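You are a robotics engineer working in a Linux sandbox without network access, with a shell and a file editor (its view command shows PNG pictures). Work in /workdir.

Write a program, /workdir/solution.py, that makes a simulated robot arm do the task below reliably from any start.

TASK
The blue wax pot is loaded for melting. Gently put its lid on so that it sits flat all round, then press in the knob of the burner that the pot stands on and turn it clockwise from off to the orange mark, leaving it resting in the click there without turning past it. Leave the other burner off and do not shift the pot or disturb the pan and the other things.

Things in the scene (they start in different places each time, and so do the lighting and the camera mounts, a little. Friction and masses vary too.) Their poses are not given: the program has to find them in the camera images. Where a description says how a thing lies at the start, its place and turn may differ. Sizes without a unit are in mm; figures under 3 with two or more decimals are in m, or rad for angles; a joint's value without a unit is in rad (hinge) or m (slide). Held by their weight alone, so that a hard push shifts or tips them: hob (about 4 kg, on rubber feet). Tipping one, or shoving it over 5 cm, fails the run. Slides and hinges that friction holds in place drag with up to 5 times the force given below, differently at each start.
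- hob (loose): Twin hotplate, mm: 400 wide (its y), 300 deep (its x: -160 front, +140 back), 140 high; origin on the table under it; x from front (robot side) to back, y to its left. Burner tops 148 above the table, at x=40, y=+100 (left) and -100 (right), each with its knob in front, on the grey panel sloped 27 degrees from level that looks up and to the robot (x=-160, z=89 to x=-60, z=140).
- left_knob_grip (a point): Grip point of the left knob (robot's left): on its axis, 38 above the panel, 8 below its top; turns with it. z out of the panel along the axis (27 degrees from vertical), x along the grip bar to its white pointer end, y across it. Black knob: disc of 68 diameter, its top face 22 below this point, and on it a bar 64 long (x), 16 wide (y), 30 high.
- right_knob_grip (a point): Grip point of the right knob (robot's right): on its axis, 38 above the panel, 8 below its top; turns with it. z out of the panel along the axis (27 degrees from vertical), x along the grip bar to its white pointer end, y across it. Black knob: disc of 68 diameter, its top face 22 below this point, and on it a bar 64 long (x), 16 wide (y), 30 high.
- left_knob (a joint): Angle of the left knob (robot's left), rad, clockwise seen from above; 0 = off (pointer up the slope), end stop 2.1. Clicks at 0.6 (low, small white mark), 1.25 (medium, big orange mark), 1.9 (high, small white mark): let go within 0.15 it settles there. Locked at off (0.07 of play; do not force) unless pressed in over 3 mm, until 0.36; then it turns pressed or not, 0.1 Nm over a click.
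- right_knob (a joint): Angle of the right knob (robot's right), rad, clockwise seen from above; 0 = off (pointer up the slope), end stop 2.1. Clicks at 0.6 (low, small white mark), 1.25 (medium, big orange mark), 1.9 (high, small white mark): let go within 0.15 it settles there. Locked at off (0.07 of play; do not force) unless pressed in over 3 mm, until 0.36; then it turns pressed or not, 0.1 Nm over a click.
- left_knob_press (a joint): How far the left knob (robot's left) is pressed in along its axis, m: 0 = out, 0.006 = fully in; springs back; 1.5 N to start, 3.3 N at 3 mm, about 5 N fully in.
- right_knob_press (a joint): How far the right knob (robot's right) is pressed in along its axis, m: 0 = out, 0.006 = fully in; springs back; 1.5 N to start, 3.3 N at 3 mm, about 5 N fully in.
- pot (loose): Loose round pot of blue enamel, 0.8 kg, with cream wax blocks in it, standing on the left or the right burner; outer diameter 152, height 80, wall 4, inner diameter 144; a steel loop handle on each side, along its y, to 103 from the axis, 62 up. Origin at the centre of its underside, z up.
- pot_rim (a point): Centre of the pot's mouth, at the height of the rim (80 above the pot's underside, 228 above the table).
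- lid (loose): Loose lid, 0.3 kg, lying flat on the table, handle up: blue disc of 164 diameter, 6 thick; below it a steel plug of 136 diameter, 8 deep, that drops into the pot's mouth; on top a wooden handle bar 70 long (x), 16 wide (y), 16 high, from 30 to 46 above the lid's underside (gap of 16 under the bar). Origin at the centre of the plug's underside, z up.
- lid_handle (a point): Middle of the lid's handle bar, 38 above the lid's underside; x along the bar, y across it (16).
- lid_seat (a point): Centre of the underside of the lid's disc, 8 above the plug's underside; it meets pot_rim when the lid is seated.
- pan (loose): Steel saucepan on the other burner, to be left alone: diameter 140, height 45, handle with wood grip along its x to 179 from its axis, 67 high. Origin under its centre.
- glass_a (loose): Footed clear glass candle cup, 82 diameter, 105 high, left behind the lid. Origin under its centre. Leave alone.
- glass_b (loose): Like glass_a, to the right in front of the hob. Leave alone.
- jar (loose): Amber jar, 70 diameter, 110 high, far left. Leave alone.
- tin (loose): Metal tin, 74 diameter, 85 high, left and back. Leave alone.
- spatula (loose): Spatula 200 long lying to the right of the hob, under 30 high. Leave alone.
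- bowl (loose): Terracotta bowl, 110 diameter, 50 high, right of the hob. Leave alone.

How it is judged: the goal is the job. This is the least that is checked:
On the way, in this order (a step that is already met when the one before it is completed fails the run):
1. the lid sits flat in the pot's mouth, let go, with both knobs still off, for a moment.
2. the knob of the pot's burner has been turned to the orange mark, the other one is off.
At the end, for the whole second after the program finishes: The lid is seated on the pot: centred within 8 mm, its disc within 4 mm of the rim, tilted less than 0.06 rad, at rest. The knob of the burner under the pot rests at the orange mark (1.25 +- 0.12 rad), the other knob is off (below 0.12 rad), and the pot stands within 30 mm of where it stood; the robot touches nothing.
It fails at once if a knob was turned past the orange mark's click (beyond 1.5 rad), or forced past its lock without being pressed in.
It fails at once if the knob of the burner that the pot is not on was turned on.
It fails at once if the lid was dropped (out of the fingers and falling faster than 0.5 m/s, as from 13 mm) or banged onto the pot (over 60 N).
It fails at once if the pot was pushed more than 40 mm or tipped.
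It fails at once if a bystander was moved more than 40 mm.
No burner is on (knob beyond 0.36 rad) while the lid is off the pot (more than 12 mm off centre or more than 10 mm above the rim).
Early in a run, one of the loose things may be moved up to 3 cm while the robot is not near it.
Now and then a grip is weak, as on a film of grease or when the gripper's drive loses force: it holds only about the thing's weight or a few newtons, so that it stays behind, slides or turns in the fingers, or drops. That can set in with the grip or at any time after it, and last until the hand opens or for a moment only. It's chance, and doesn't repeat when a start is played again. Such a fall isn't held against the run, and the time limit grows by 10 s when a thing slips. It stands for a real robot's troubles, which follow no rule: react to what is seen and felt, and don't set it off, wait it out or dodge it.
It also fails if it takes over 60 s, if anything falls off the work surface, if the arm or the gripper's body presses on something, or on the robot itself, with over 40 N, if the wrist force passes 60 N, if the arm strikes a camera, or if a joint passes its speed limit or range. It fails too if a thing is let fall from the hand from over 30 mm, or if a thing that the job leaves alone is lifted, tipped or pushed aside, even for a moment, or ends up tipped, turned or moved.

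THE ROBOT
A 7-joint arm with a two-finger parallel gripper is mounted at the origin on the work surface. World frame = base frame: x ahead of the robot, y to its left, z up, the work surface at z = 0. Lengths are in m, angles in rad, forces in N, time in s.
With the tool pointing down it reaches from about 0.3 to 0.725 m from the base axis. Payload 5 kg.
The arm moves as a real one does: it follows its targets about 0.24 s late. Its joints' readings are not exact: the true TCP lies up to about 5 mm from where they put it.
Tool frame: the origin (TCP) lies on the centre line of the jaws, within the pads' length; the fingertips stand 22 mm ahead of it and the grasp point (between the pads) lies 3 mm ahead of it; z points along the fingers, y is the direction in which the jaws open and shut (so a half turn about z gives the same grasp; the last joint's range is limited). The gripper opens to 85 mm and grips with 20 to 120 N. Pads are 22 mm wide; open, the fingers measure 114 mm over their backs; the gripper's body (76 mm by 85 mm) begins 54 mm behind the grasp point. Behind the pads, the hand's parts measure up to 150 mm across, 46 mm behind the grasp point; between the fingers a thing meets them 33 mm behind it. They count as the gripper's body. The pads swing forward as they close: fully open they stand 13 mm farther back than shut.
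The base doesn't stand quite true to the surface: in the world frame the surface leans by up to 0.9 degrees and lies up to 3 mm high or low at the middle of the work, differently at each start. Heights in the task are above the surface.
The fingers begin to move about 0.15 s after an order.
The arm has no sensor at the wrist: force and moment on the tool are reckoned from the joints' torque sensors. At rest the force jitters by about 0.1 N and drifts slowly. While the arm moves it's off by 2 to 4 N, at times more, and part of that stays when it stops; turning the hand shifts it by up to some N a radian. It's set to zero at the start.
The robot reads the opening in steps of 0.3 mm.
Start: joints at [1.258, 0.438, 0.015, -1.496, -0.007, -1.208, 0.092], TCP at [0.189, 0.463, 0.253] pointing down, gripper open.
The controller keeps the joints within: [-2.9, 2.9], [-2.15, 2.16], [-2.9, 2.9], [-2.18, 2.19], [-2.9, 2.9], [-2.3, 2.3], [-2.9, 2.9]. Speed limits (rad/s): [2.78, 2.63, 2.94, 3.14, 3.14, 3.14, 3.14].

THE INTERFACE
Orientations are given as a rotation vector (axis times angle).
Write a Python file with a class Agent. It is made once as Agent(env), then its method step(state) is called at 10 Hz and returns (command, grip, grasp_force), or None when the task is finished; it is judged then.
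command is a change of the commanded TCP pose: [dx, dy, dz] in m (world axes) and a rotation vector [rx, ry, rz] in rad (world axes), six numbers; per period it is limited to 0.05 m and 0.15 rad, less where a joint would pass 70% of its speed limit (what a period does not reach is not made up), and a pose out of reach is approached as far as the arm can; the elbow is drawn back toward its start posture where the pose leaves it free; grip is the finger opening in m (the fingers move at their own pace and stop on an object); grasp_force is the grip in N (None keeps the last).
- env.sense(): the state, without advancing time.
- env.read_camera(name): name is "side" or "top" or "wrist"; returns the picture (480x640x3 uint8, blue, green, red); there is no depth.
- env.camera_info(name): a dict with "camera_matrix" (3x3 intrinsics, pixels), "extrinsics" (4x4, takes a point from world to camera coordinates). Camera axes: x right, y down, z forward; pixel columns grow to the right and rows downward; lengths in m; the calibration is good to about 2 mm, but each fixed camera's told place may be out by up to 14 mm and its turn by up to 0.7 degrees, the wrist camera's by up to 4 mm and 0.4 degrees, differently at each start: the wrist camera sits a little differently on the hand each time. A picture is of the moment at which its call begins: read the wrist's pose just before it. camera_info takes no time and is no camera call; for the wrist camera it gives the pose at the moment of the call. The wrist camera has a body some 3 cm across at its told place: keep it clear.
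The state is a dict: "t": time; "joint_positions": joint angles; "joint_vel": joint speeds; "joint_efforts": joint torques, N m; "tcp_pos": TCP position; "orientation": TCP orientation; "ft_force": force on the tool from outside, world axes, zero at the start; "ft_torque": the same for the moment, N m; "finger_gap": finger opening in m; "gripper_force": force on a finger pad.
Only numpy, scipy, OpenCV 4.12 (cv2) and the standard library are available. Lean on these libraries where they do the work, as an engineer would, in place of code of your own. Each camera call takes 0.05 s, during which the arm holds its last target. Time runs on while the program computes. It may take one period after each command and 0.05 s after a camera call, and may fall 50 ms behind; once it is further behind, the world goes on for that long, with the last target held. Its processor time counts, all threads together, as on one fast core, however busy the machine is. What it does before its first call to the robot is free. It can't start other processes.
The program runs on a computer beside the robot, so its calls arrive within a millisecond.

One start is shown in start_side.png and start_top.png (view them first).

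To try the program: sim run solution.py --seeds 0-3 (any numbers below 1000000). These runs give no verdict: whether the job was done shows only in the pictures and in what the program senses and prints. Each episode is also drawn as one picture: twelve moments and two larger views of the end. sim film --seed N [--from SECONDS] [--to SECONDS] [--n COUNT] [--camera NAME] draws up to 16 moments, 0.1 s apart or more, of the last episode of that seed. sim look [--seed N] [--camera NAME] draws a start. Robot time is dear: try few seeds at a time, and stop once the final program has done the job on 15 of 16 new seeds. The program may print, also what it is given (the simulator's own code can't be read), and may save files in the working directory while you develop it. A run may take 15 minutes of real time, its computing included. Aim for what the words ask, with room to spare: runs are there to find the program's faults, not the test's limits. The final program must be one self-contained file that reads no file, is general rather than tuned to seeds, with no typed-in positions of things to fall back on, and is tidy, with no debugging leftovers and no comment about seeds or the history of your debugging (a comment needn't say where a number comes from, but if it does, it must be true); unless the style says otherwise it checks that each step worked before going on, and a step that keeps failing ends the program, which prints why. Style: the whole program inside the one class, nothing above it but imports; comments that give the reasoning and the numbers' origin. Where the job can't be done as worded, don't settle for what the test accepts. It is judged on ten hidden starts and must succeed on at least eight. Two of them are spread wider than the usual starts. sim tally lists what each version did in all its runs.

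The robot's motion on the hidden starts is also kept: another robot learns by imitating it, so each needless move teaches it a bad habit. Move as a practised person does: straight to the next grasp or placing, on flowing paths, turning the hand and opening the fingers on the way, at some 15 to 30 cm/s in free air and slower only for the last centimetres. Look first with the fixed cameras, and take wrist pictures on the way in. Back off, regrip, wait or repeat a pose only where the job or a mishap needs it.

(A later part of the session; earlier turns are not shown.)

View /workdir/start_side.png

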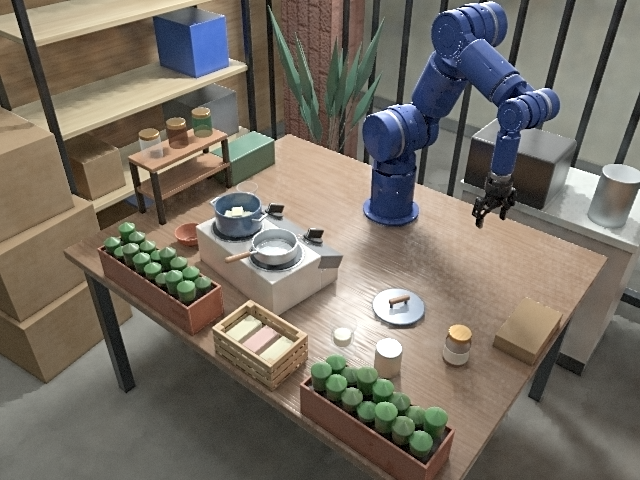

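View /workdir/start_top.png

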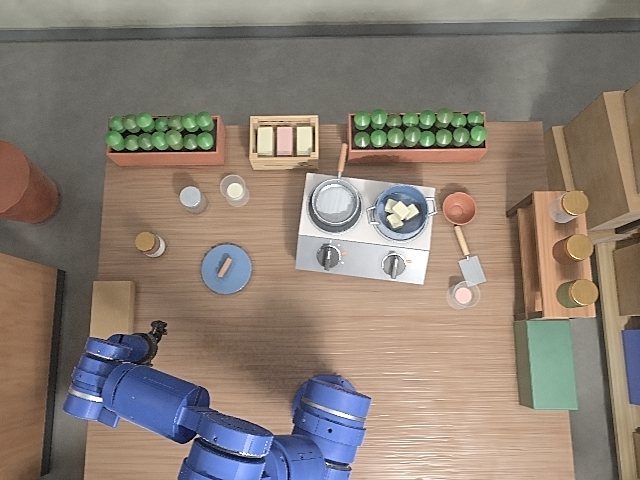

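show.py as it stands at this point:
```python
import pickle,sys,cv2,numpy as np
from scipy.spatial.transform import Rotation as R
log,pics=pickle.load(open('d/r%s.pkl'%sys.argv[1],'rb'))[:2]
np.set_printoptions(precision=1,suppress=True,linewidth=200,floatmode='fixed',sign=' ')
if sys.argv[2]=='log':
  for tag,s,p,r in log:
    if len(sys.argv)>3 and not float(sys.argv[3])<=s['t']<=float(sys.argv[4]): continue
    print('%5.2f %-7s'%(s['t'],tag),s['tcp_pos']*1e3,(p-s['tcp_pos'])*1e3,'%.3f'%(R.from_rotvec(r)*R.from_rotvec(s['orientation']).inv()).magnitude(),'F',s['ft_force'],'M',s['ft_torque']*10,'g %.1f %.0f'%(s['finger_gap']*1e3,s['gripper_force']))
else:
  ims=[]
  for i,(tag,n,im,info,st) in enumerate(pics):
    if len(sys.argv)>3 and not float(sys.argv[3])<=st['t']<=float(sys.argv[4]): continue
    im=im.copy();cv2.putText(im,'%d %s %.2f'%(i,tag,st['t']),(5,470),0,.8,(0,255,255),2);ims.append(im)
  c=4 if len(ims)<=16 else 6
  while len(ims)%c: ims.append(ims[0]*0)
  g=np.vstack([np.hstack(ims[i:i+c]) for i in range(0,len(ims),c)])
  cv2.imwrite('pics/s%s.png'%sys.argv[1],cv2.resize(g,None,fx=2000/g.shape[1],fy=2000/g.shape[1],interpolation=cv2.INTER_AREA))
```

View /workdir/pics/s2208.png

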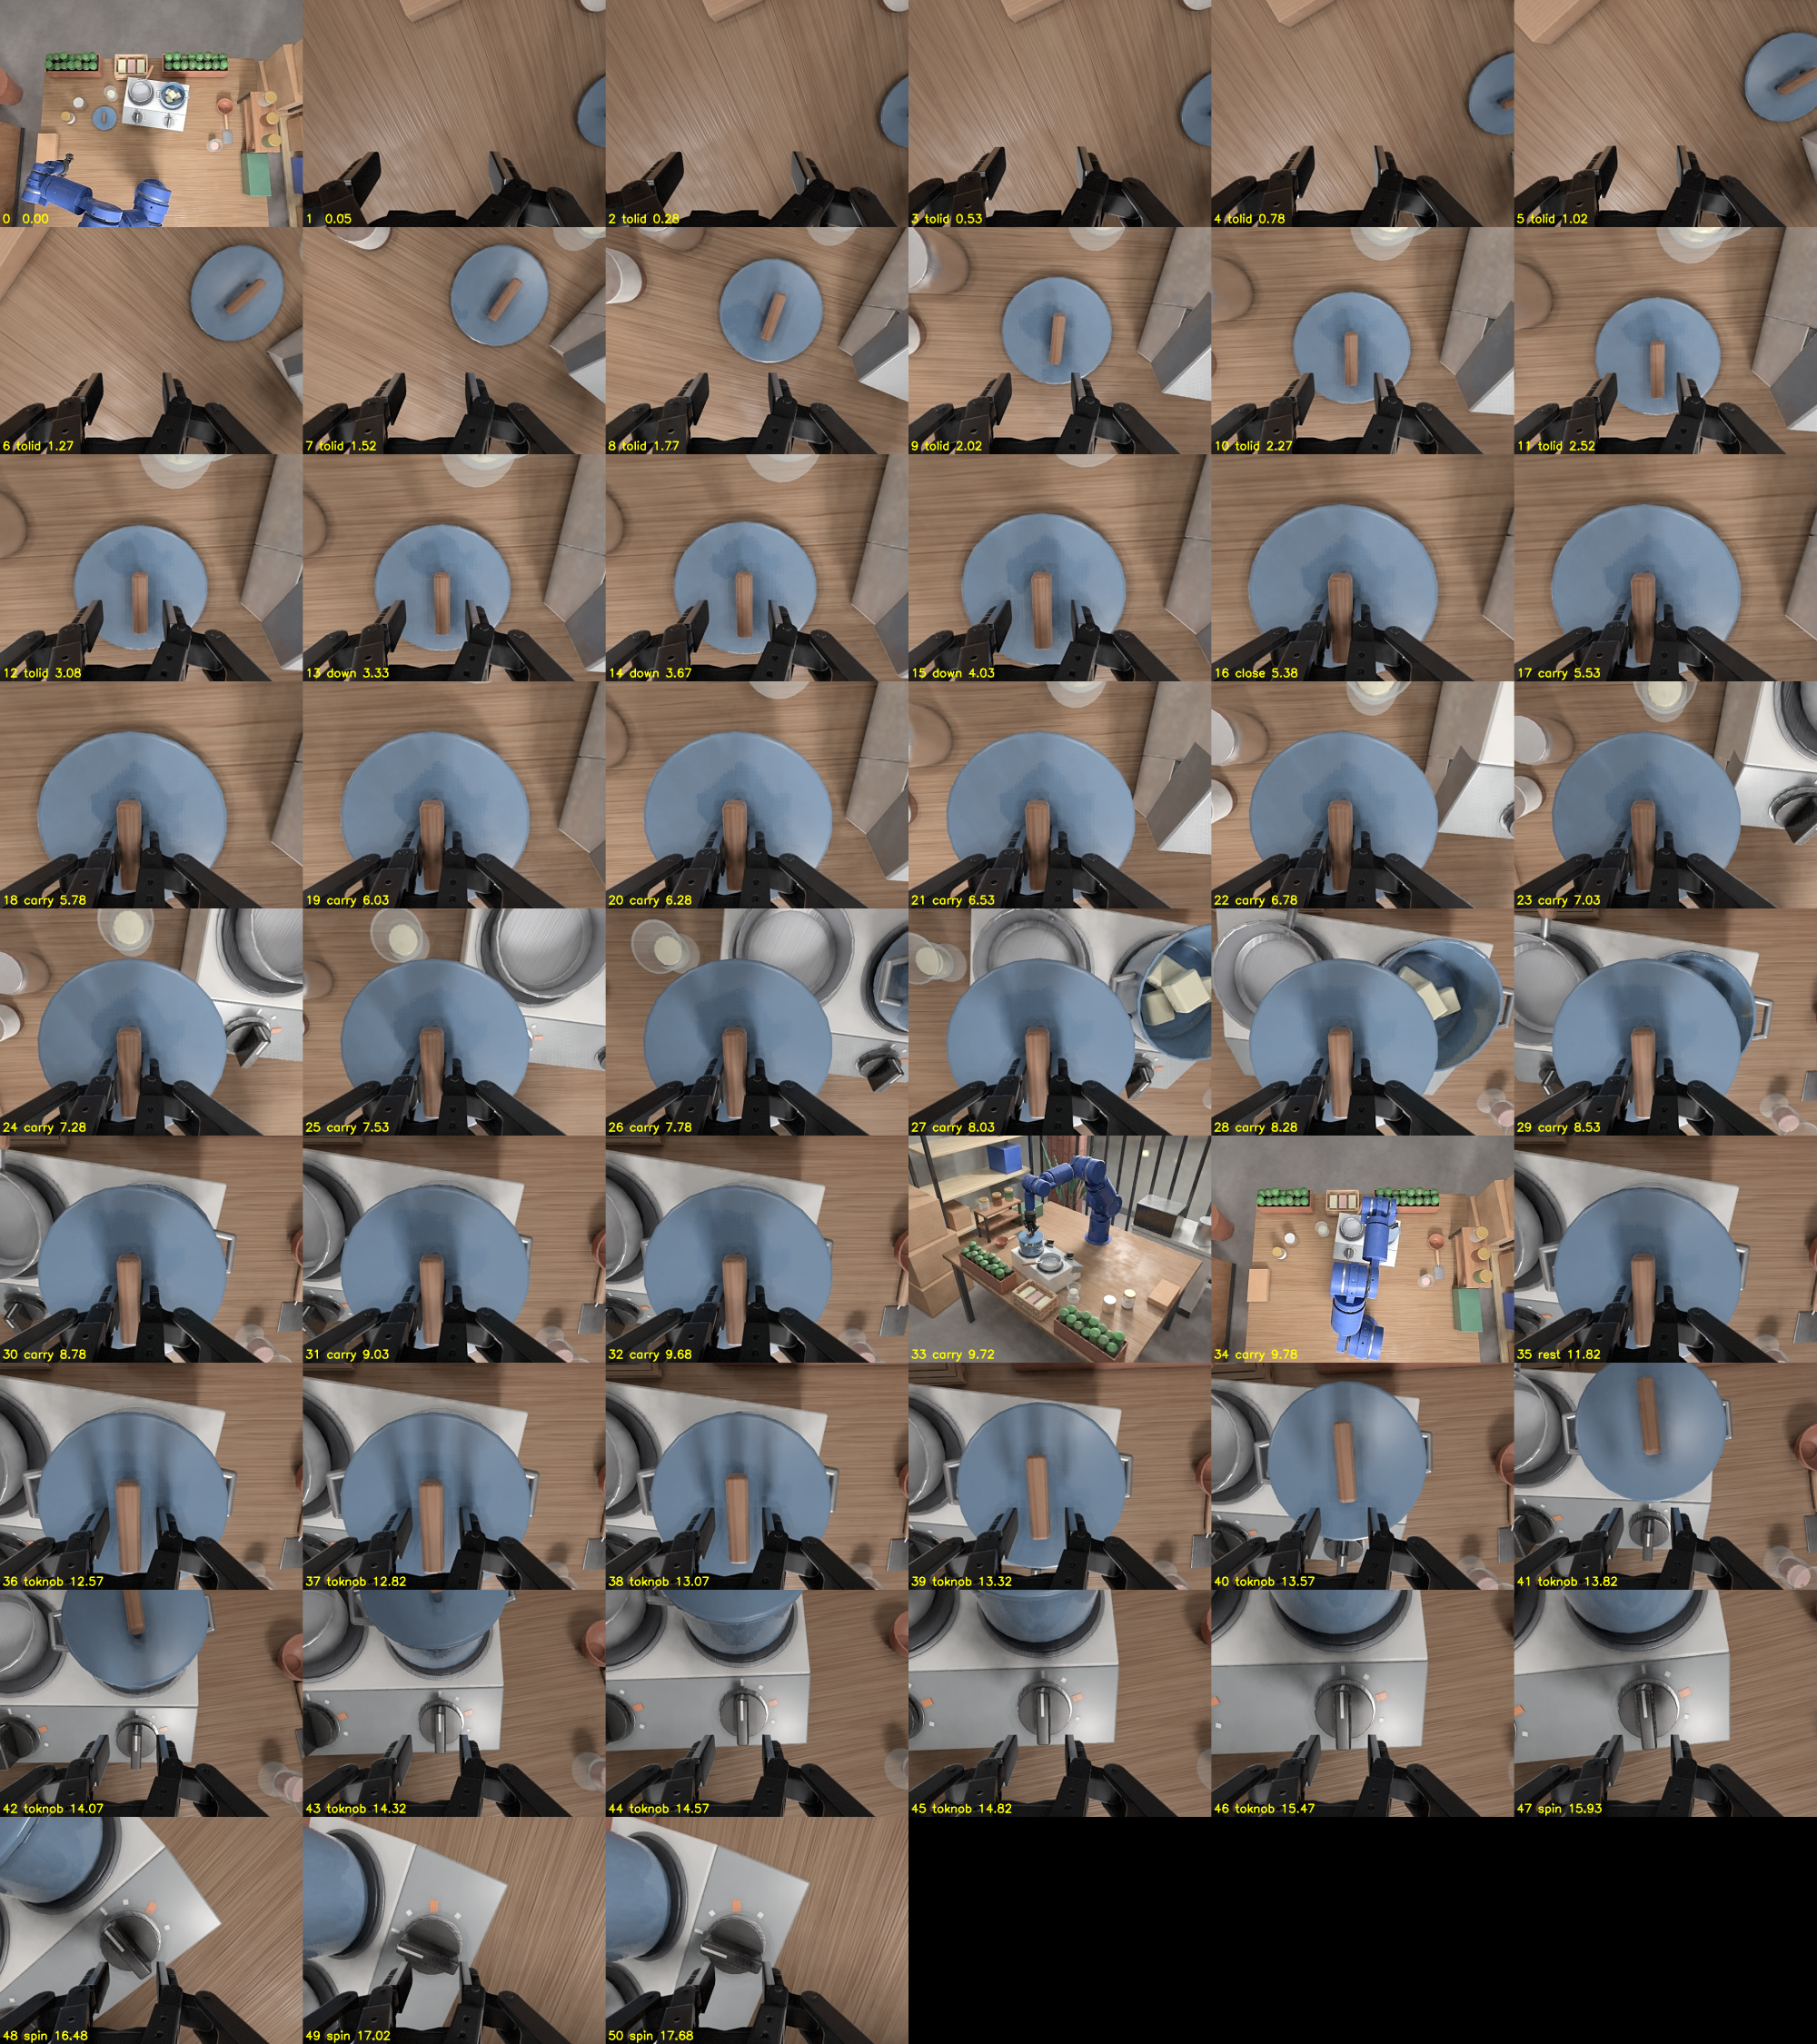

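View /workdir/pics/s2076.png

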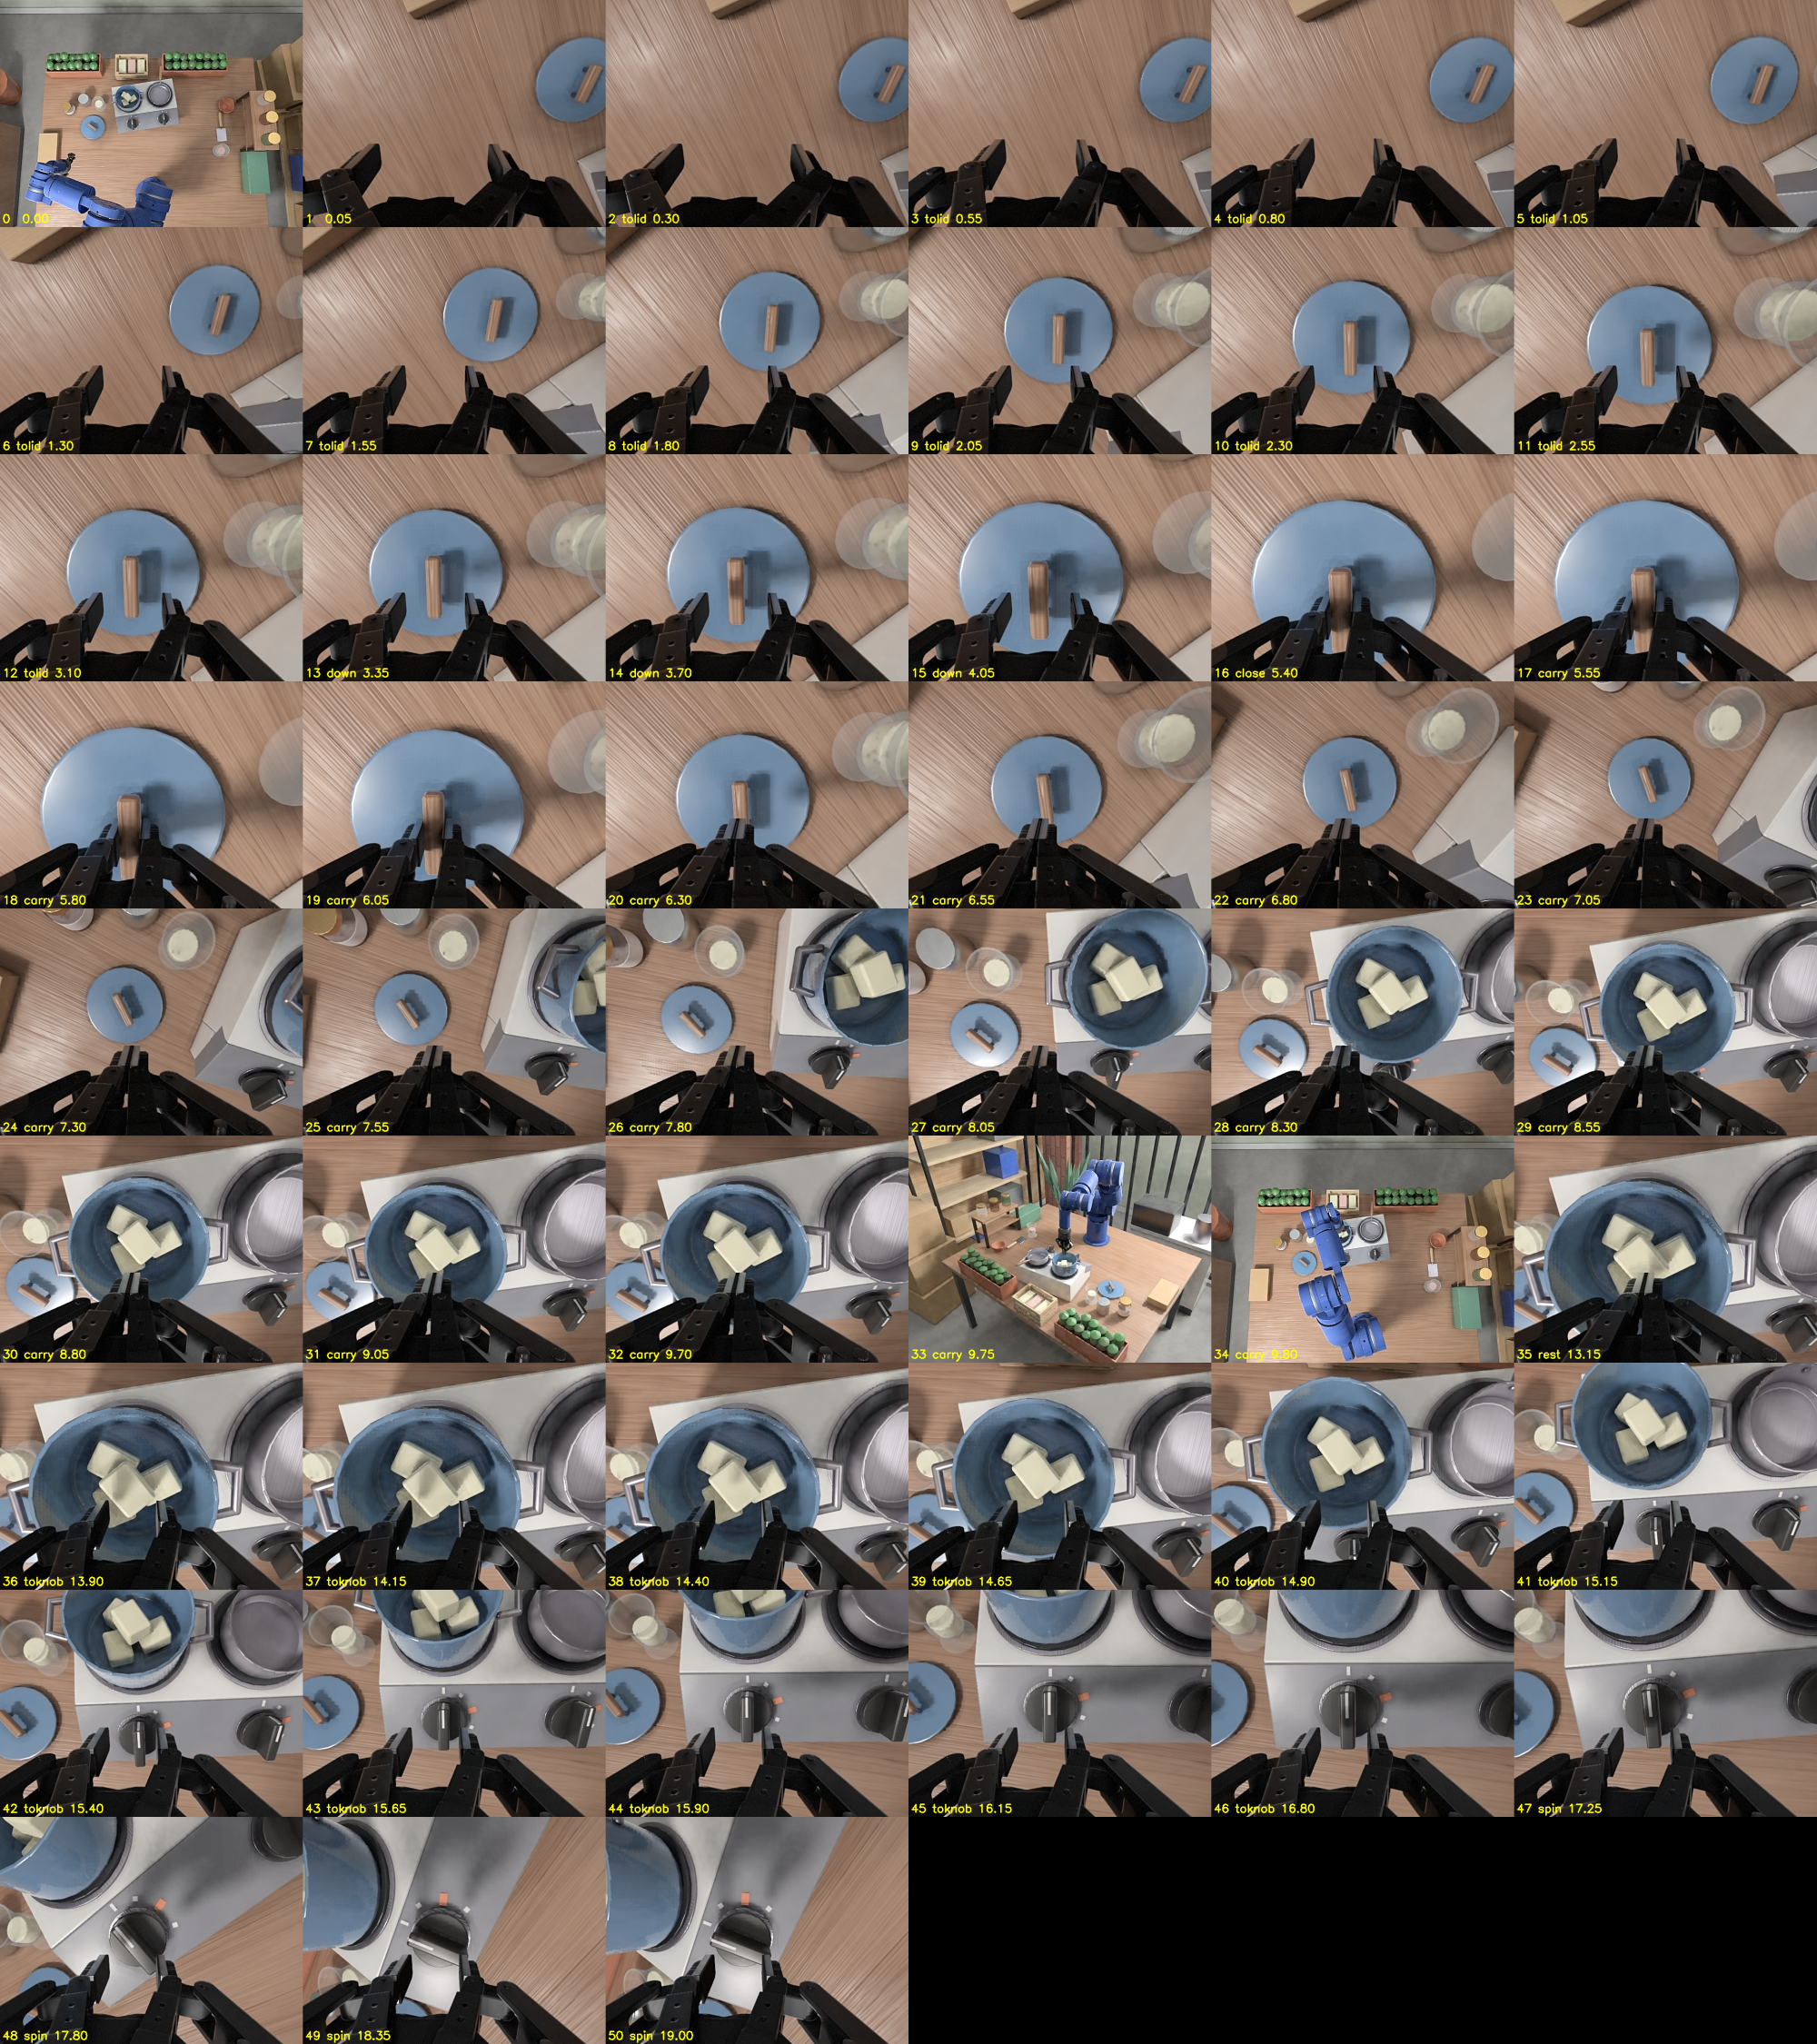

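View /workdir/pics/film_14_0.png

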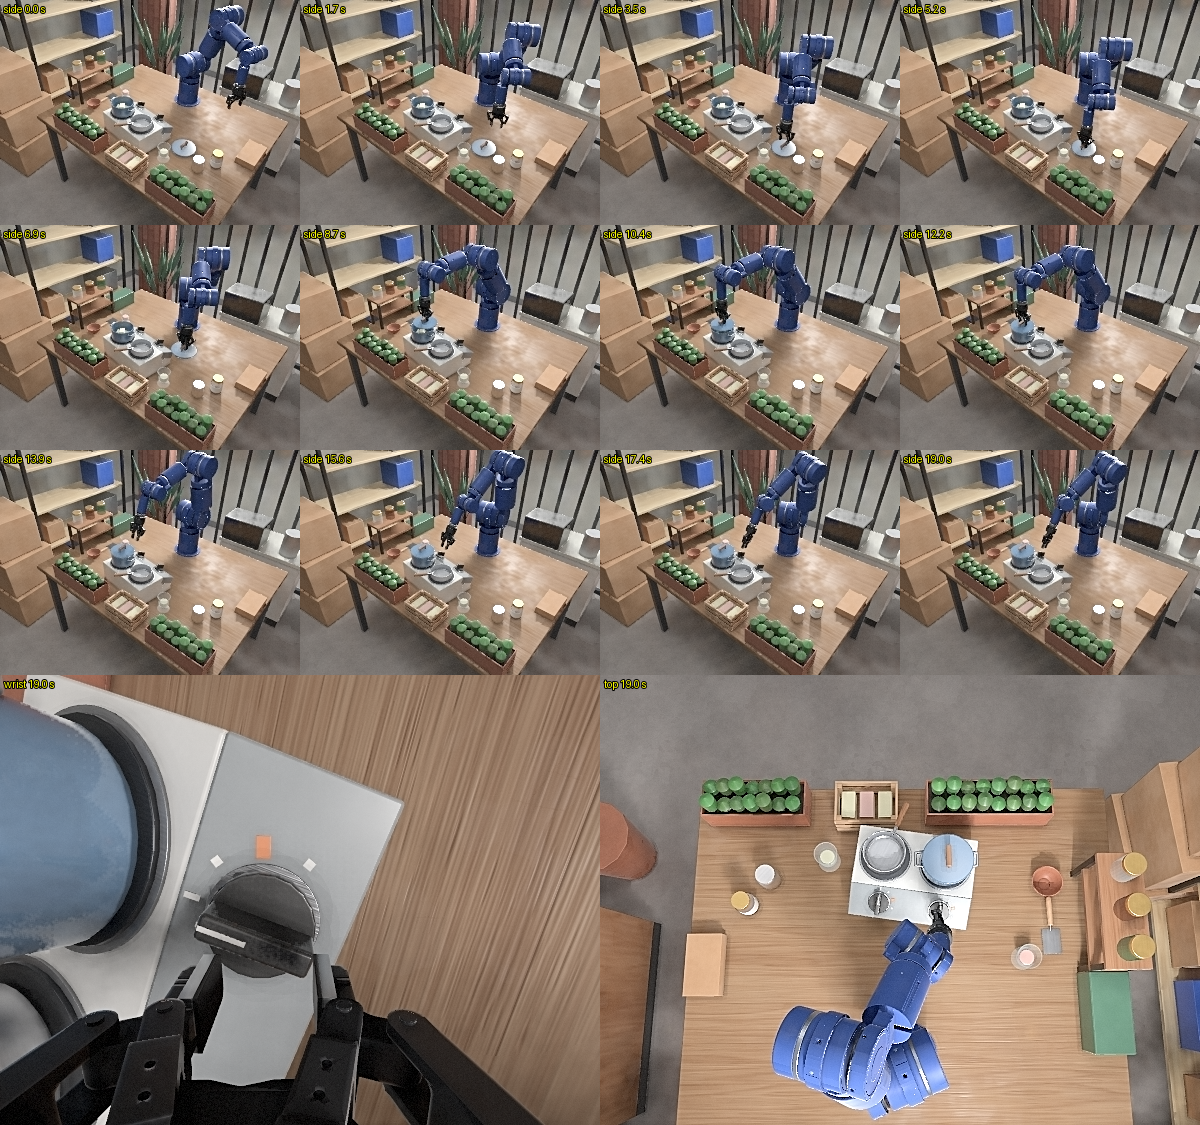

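```bash
cd /workdir; python3 show.py 2076 log 4.3 6.6; python3 - <<'E'
import pickle,cv2,numpy as np
a=pickle.load(open('d/r2208.pkl','rb'))[1];b=pickle.load(open('d/r2076.pkl','rb'))[1]
ims=[a[16][2],a[27][2],a[28][2],b[16][2],b[27][2],b[28][2]]
cv2.imwrite('pics/a.png',np.vstack([np.hstack(ims[:3]),np.hstack(ims[3:])]))
ims=[cv2.resize(p[2][140:380,180:420],None,fx=2.6,fy=2.6,interpolation=cv2.INTER_CUBIC) for p in (a[43],a[46],a[50],b[43],b[46],b[50])]
cv2.imwrite('pics/b.png',np.vstack([np.hstack(ims[:3]),np.hstack(ims[3:])]))
for l in pickle.load(open('d/r2208.pkl','rb'))[0][::10]: print(l[0],l[1]['joint_positions'].round(2))
E
```

View /workdir/pics/a.png

View /workdir/pics/b.png

```text
 4.30 down    [ 440.3  396.0   48.0] [-0.3 -0.0 -6.0] 0.000 F [ 0.3 -2.7  1.3] M [-8.1  1.4  5.3] g 50.0 0
 4.40 down    [ 440.2  396.3   45.4] [-0.2 -0.3 -3.4] 0.001 F [ 1.2 -2.6  2.1] M [-7.8  1.2  5.1] g 50.0 0
 4.50 down    [ 440.0  396.6   43.9] [ 0.0 -0.6 -1.9] 0.001 F [ 1.4 -2.1  2.3] M [-6.1  1.0  4.0] g 50.0 0
 4.60 close   [ 439.8  396.9   43.3] [ 0.2 -0.9 -1.3] 0.002 F [ 1.3 -2.7  2.6] M [-8.2  0.6  5.4] g 50.0 0
 4.70 close   [ 439.5  397.3   43.1] [ 0.5 -1.3 -1.1] 0.003 F [ 1.6 -2.8  2.6] M [-8.3 -0.3  5.3] g 50.0 0
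 4.80 close   [ 439.3  397.5   42.9] [ 0.7 -1.5 -0.9] 0.003 F [ 1.9 -2.8  2.0] M [-8.6 -1.4  5.5] g 44.2 0
 4.90 close   [ 439.0  397.7   42.7] [ 1.0 -1.7 -0.7] 0.003 F [ 1.9 -2.8  2.1] M [-8.6 -1.6  5.5] g 29.2 0
 5.00 close   [ 438.9  397.9   42.7] [ 1.1 -1.9 -0.7] 0.004 F [-6.1 -6.7 20.1] M [-12.2  12.1   5.1] g 15.0 60
 5.10 close   [ 439.0  397.9   42.7] [ 1.0 -1.9 -0.7] 0.003 F [-5.6 -1.1 33.4] M [-3.7 13.2  5.0] g 15.0 62
 5.20 close   [ 439.1  397.9   42.4] [ 0.9 -1.9 -0.4] 0.003 F [ 0.8 -1.2  6.0] M [-3.1  2.5  3.9] g 15.0 61
 5.30 close   [ 439.1  397.7   42.2] [ 0.9 -1.7 -0.2] 0.003 F [ 2.0 -1.4  6.2] M [-3.2  0.4  3.7] g 15.3 43
 5.40 carry   [ 439.0  397.4   42.0] [ 1.0 -1.4  2.6] 0.006 F [ 1.6 -0.8  5.3] M [-2.4  0.3  3.5] g 15.6 34
 5.55 carry   [ 439.3  396.7   41.8] [ 0.7 -0.7 10.7] 0.014 F [ 1.7 -1.2  5.0] M [-3.5 -0.6  4.1] g 15.6 34
 5.70 carry   [ 439.7  396.2   41.7] [ 0.3 -0.2 23.5] 0.028 F [ 1.7 -1.8  4.4] M [-5.0 -1.5  4.9] g 15.6 34
 5.80 carry   [ 439.7  396.1   42.4] [ 0.3 -0.1 39.9] 0.046 F [ 2.6 -1.9 -1.3] M [-7.3 -4.4  5.4] g 15.6 33
 5.95 carry   [ 437.7  393.3   52.6] [  2.4   2.5  50.5] 0.064 F [ 2.2 -1.3 -2.7] M [-3.2 -6.5  1.8] g 15.6 31
 6.05 carry   [ 438.9  394.3   64.9] [  1.4   1.2  61.6] 0.086 F [ 3.9 -0.7 -2.9] M [ -1.9 -12.3   0.7] g 15.6 24
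 6.20 carry   [ 440.3  397.6   88.7] [ 0.4 -2.8 63.2] 0.096 F [ 1.4 -0.9 -0.6] M [-3.8 -6.1  2.3] g 1.4 0
 6.30 carry   [ 441.0  396.5  104.6] [ 0.6 -3.1 73.2] 0.116 F [ 1.8 -1.4 -1.9] M [-4.3 -9.1  2.0] g 0.0 0
 6.45 carry   [ 442.1  395.8  133.0] [ 0.9 -4.8 70.4] 0.123 F [ 2.1  1.3 -0.8] M [ 3.8 -7.4 -3.2] g 0.0 0
 6.55 carry   [ 442.1  395.1  152.1] [ 3.2 -8.1 75.3] 0.145 F [ 2.3 -0.1 -0.7] M [-0.2 -8.4 -1.0] g 0.0 0
tolid [ 1.26  0.44  0.02 -1.5  -0.01 -1.21  0.09]
tolid [ 0.92  0.59 -0.1  -1.37  0.06 -1.18  0.2 ]
tolid [ 0.66  0.87 -0.1  -1.2   0.09 -1.08  0.61]
down [ 0.64  0.86 -0.04 -1.29  0.04 -0.98  0.65]
close [ 0.63  0.9  -0.01 -1.35  0.01 -0.89  0.68]
carry [ 0.62  0.86  0.02 -1.35 -0.02 -0.94  0.69]
carry [ 0.49  0.59  0.07 -1.16 -0.04 -1.38  0.57]
carry [-0.12  0.64  0.08 -1.   -0.05 -1.49 -0.04]
lower [-0.21  0.7   0.13 -0.96 -0.08 -1.49 -0.11]
lower [-0.22  0.7   0.15 -0.99 -0.09 -1.45 -0.1 ]
open [-0.23  0.7   0.16 -1.02 -0.1  -1.43 -0.09]
toknob [-0.23  0.67  0.16 -1.05 -0.1  -1.4  -0.08]
toknob [-0.03  0.08 -0.13 -1.99  0.01 -0.66 -0.  ]
toknob [ 0.18  0.22 -0.36 -2.18  0.25 -0.29 -0.21]
spin [ 0.29  0.29 -0.51 -2.12  0.45 -0.32  0.28]
spin [ 0.38  0.35 -0.64 -2.07  0.61 -0.37  0.65]
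```

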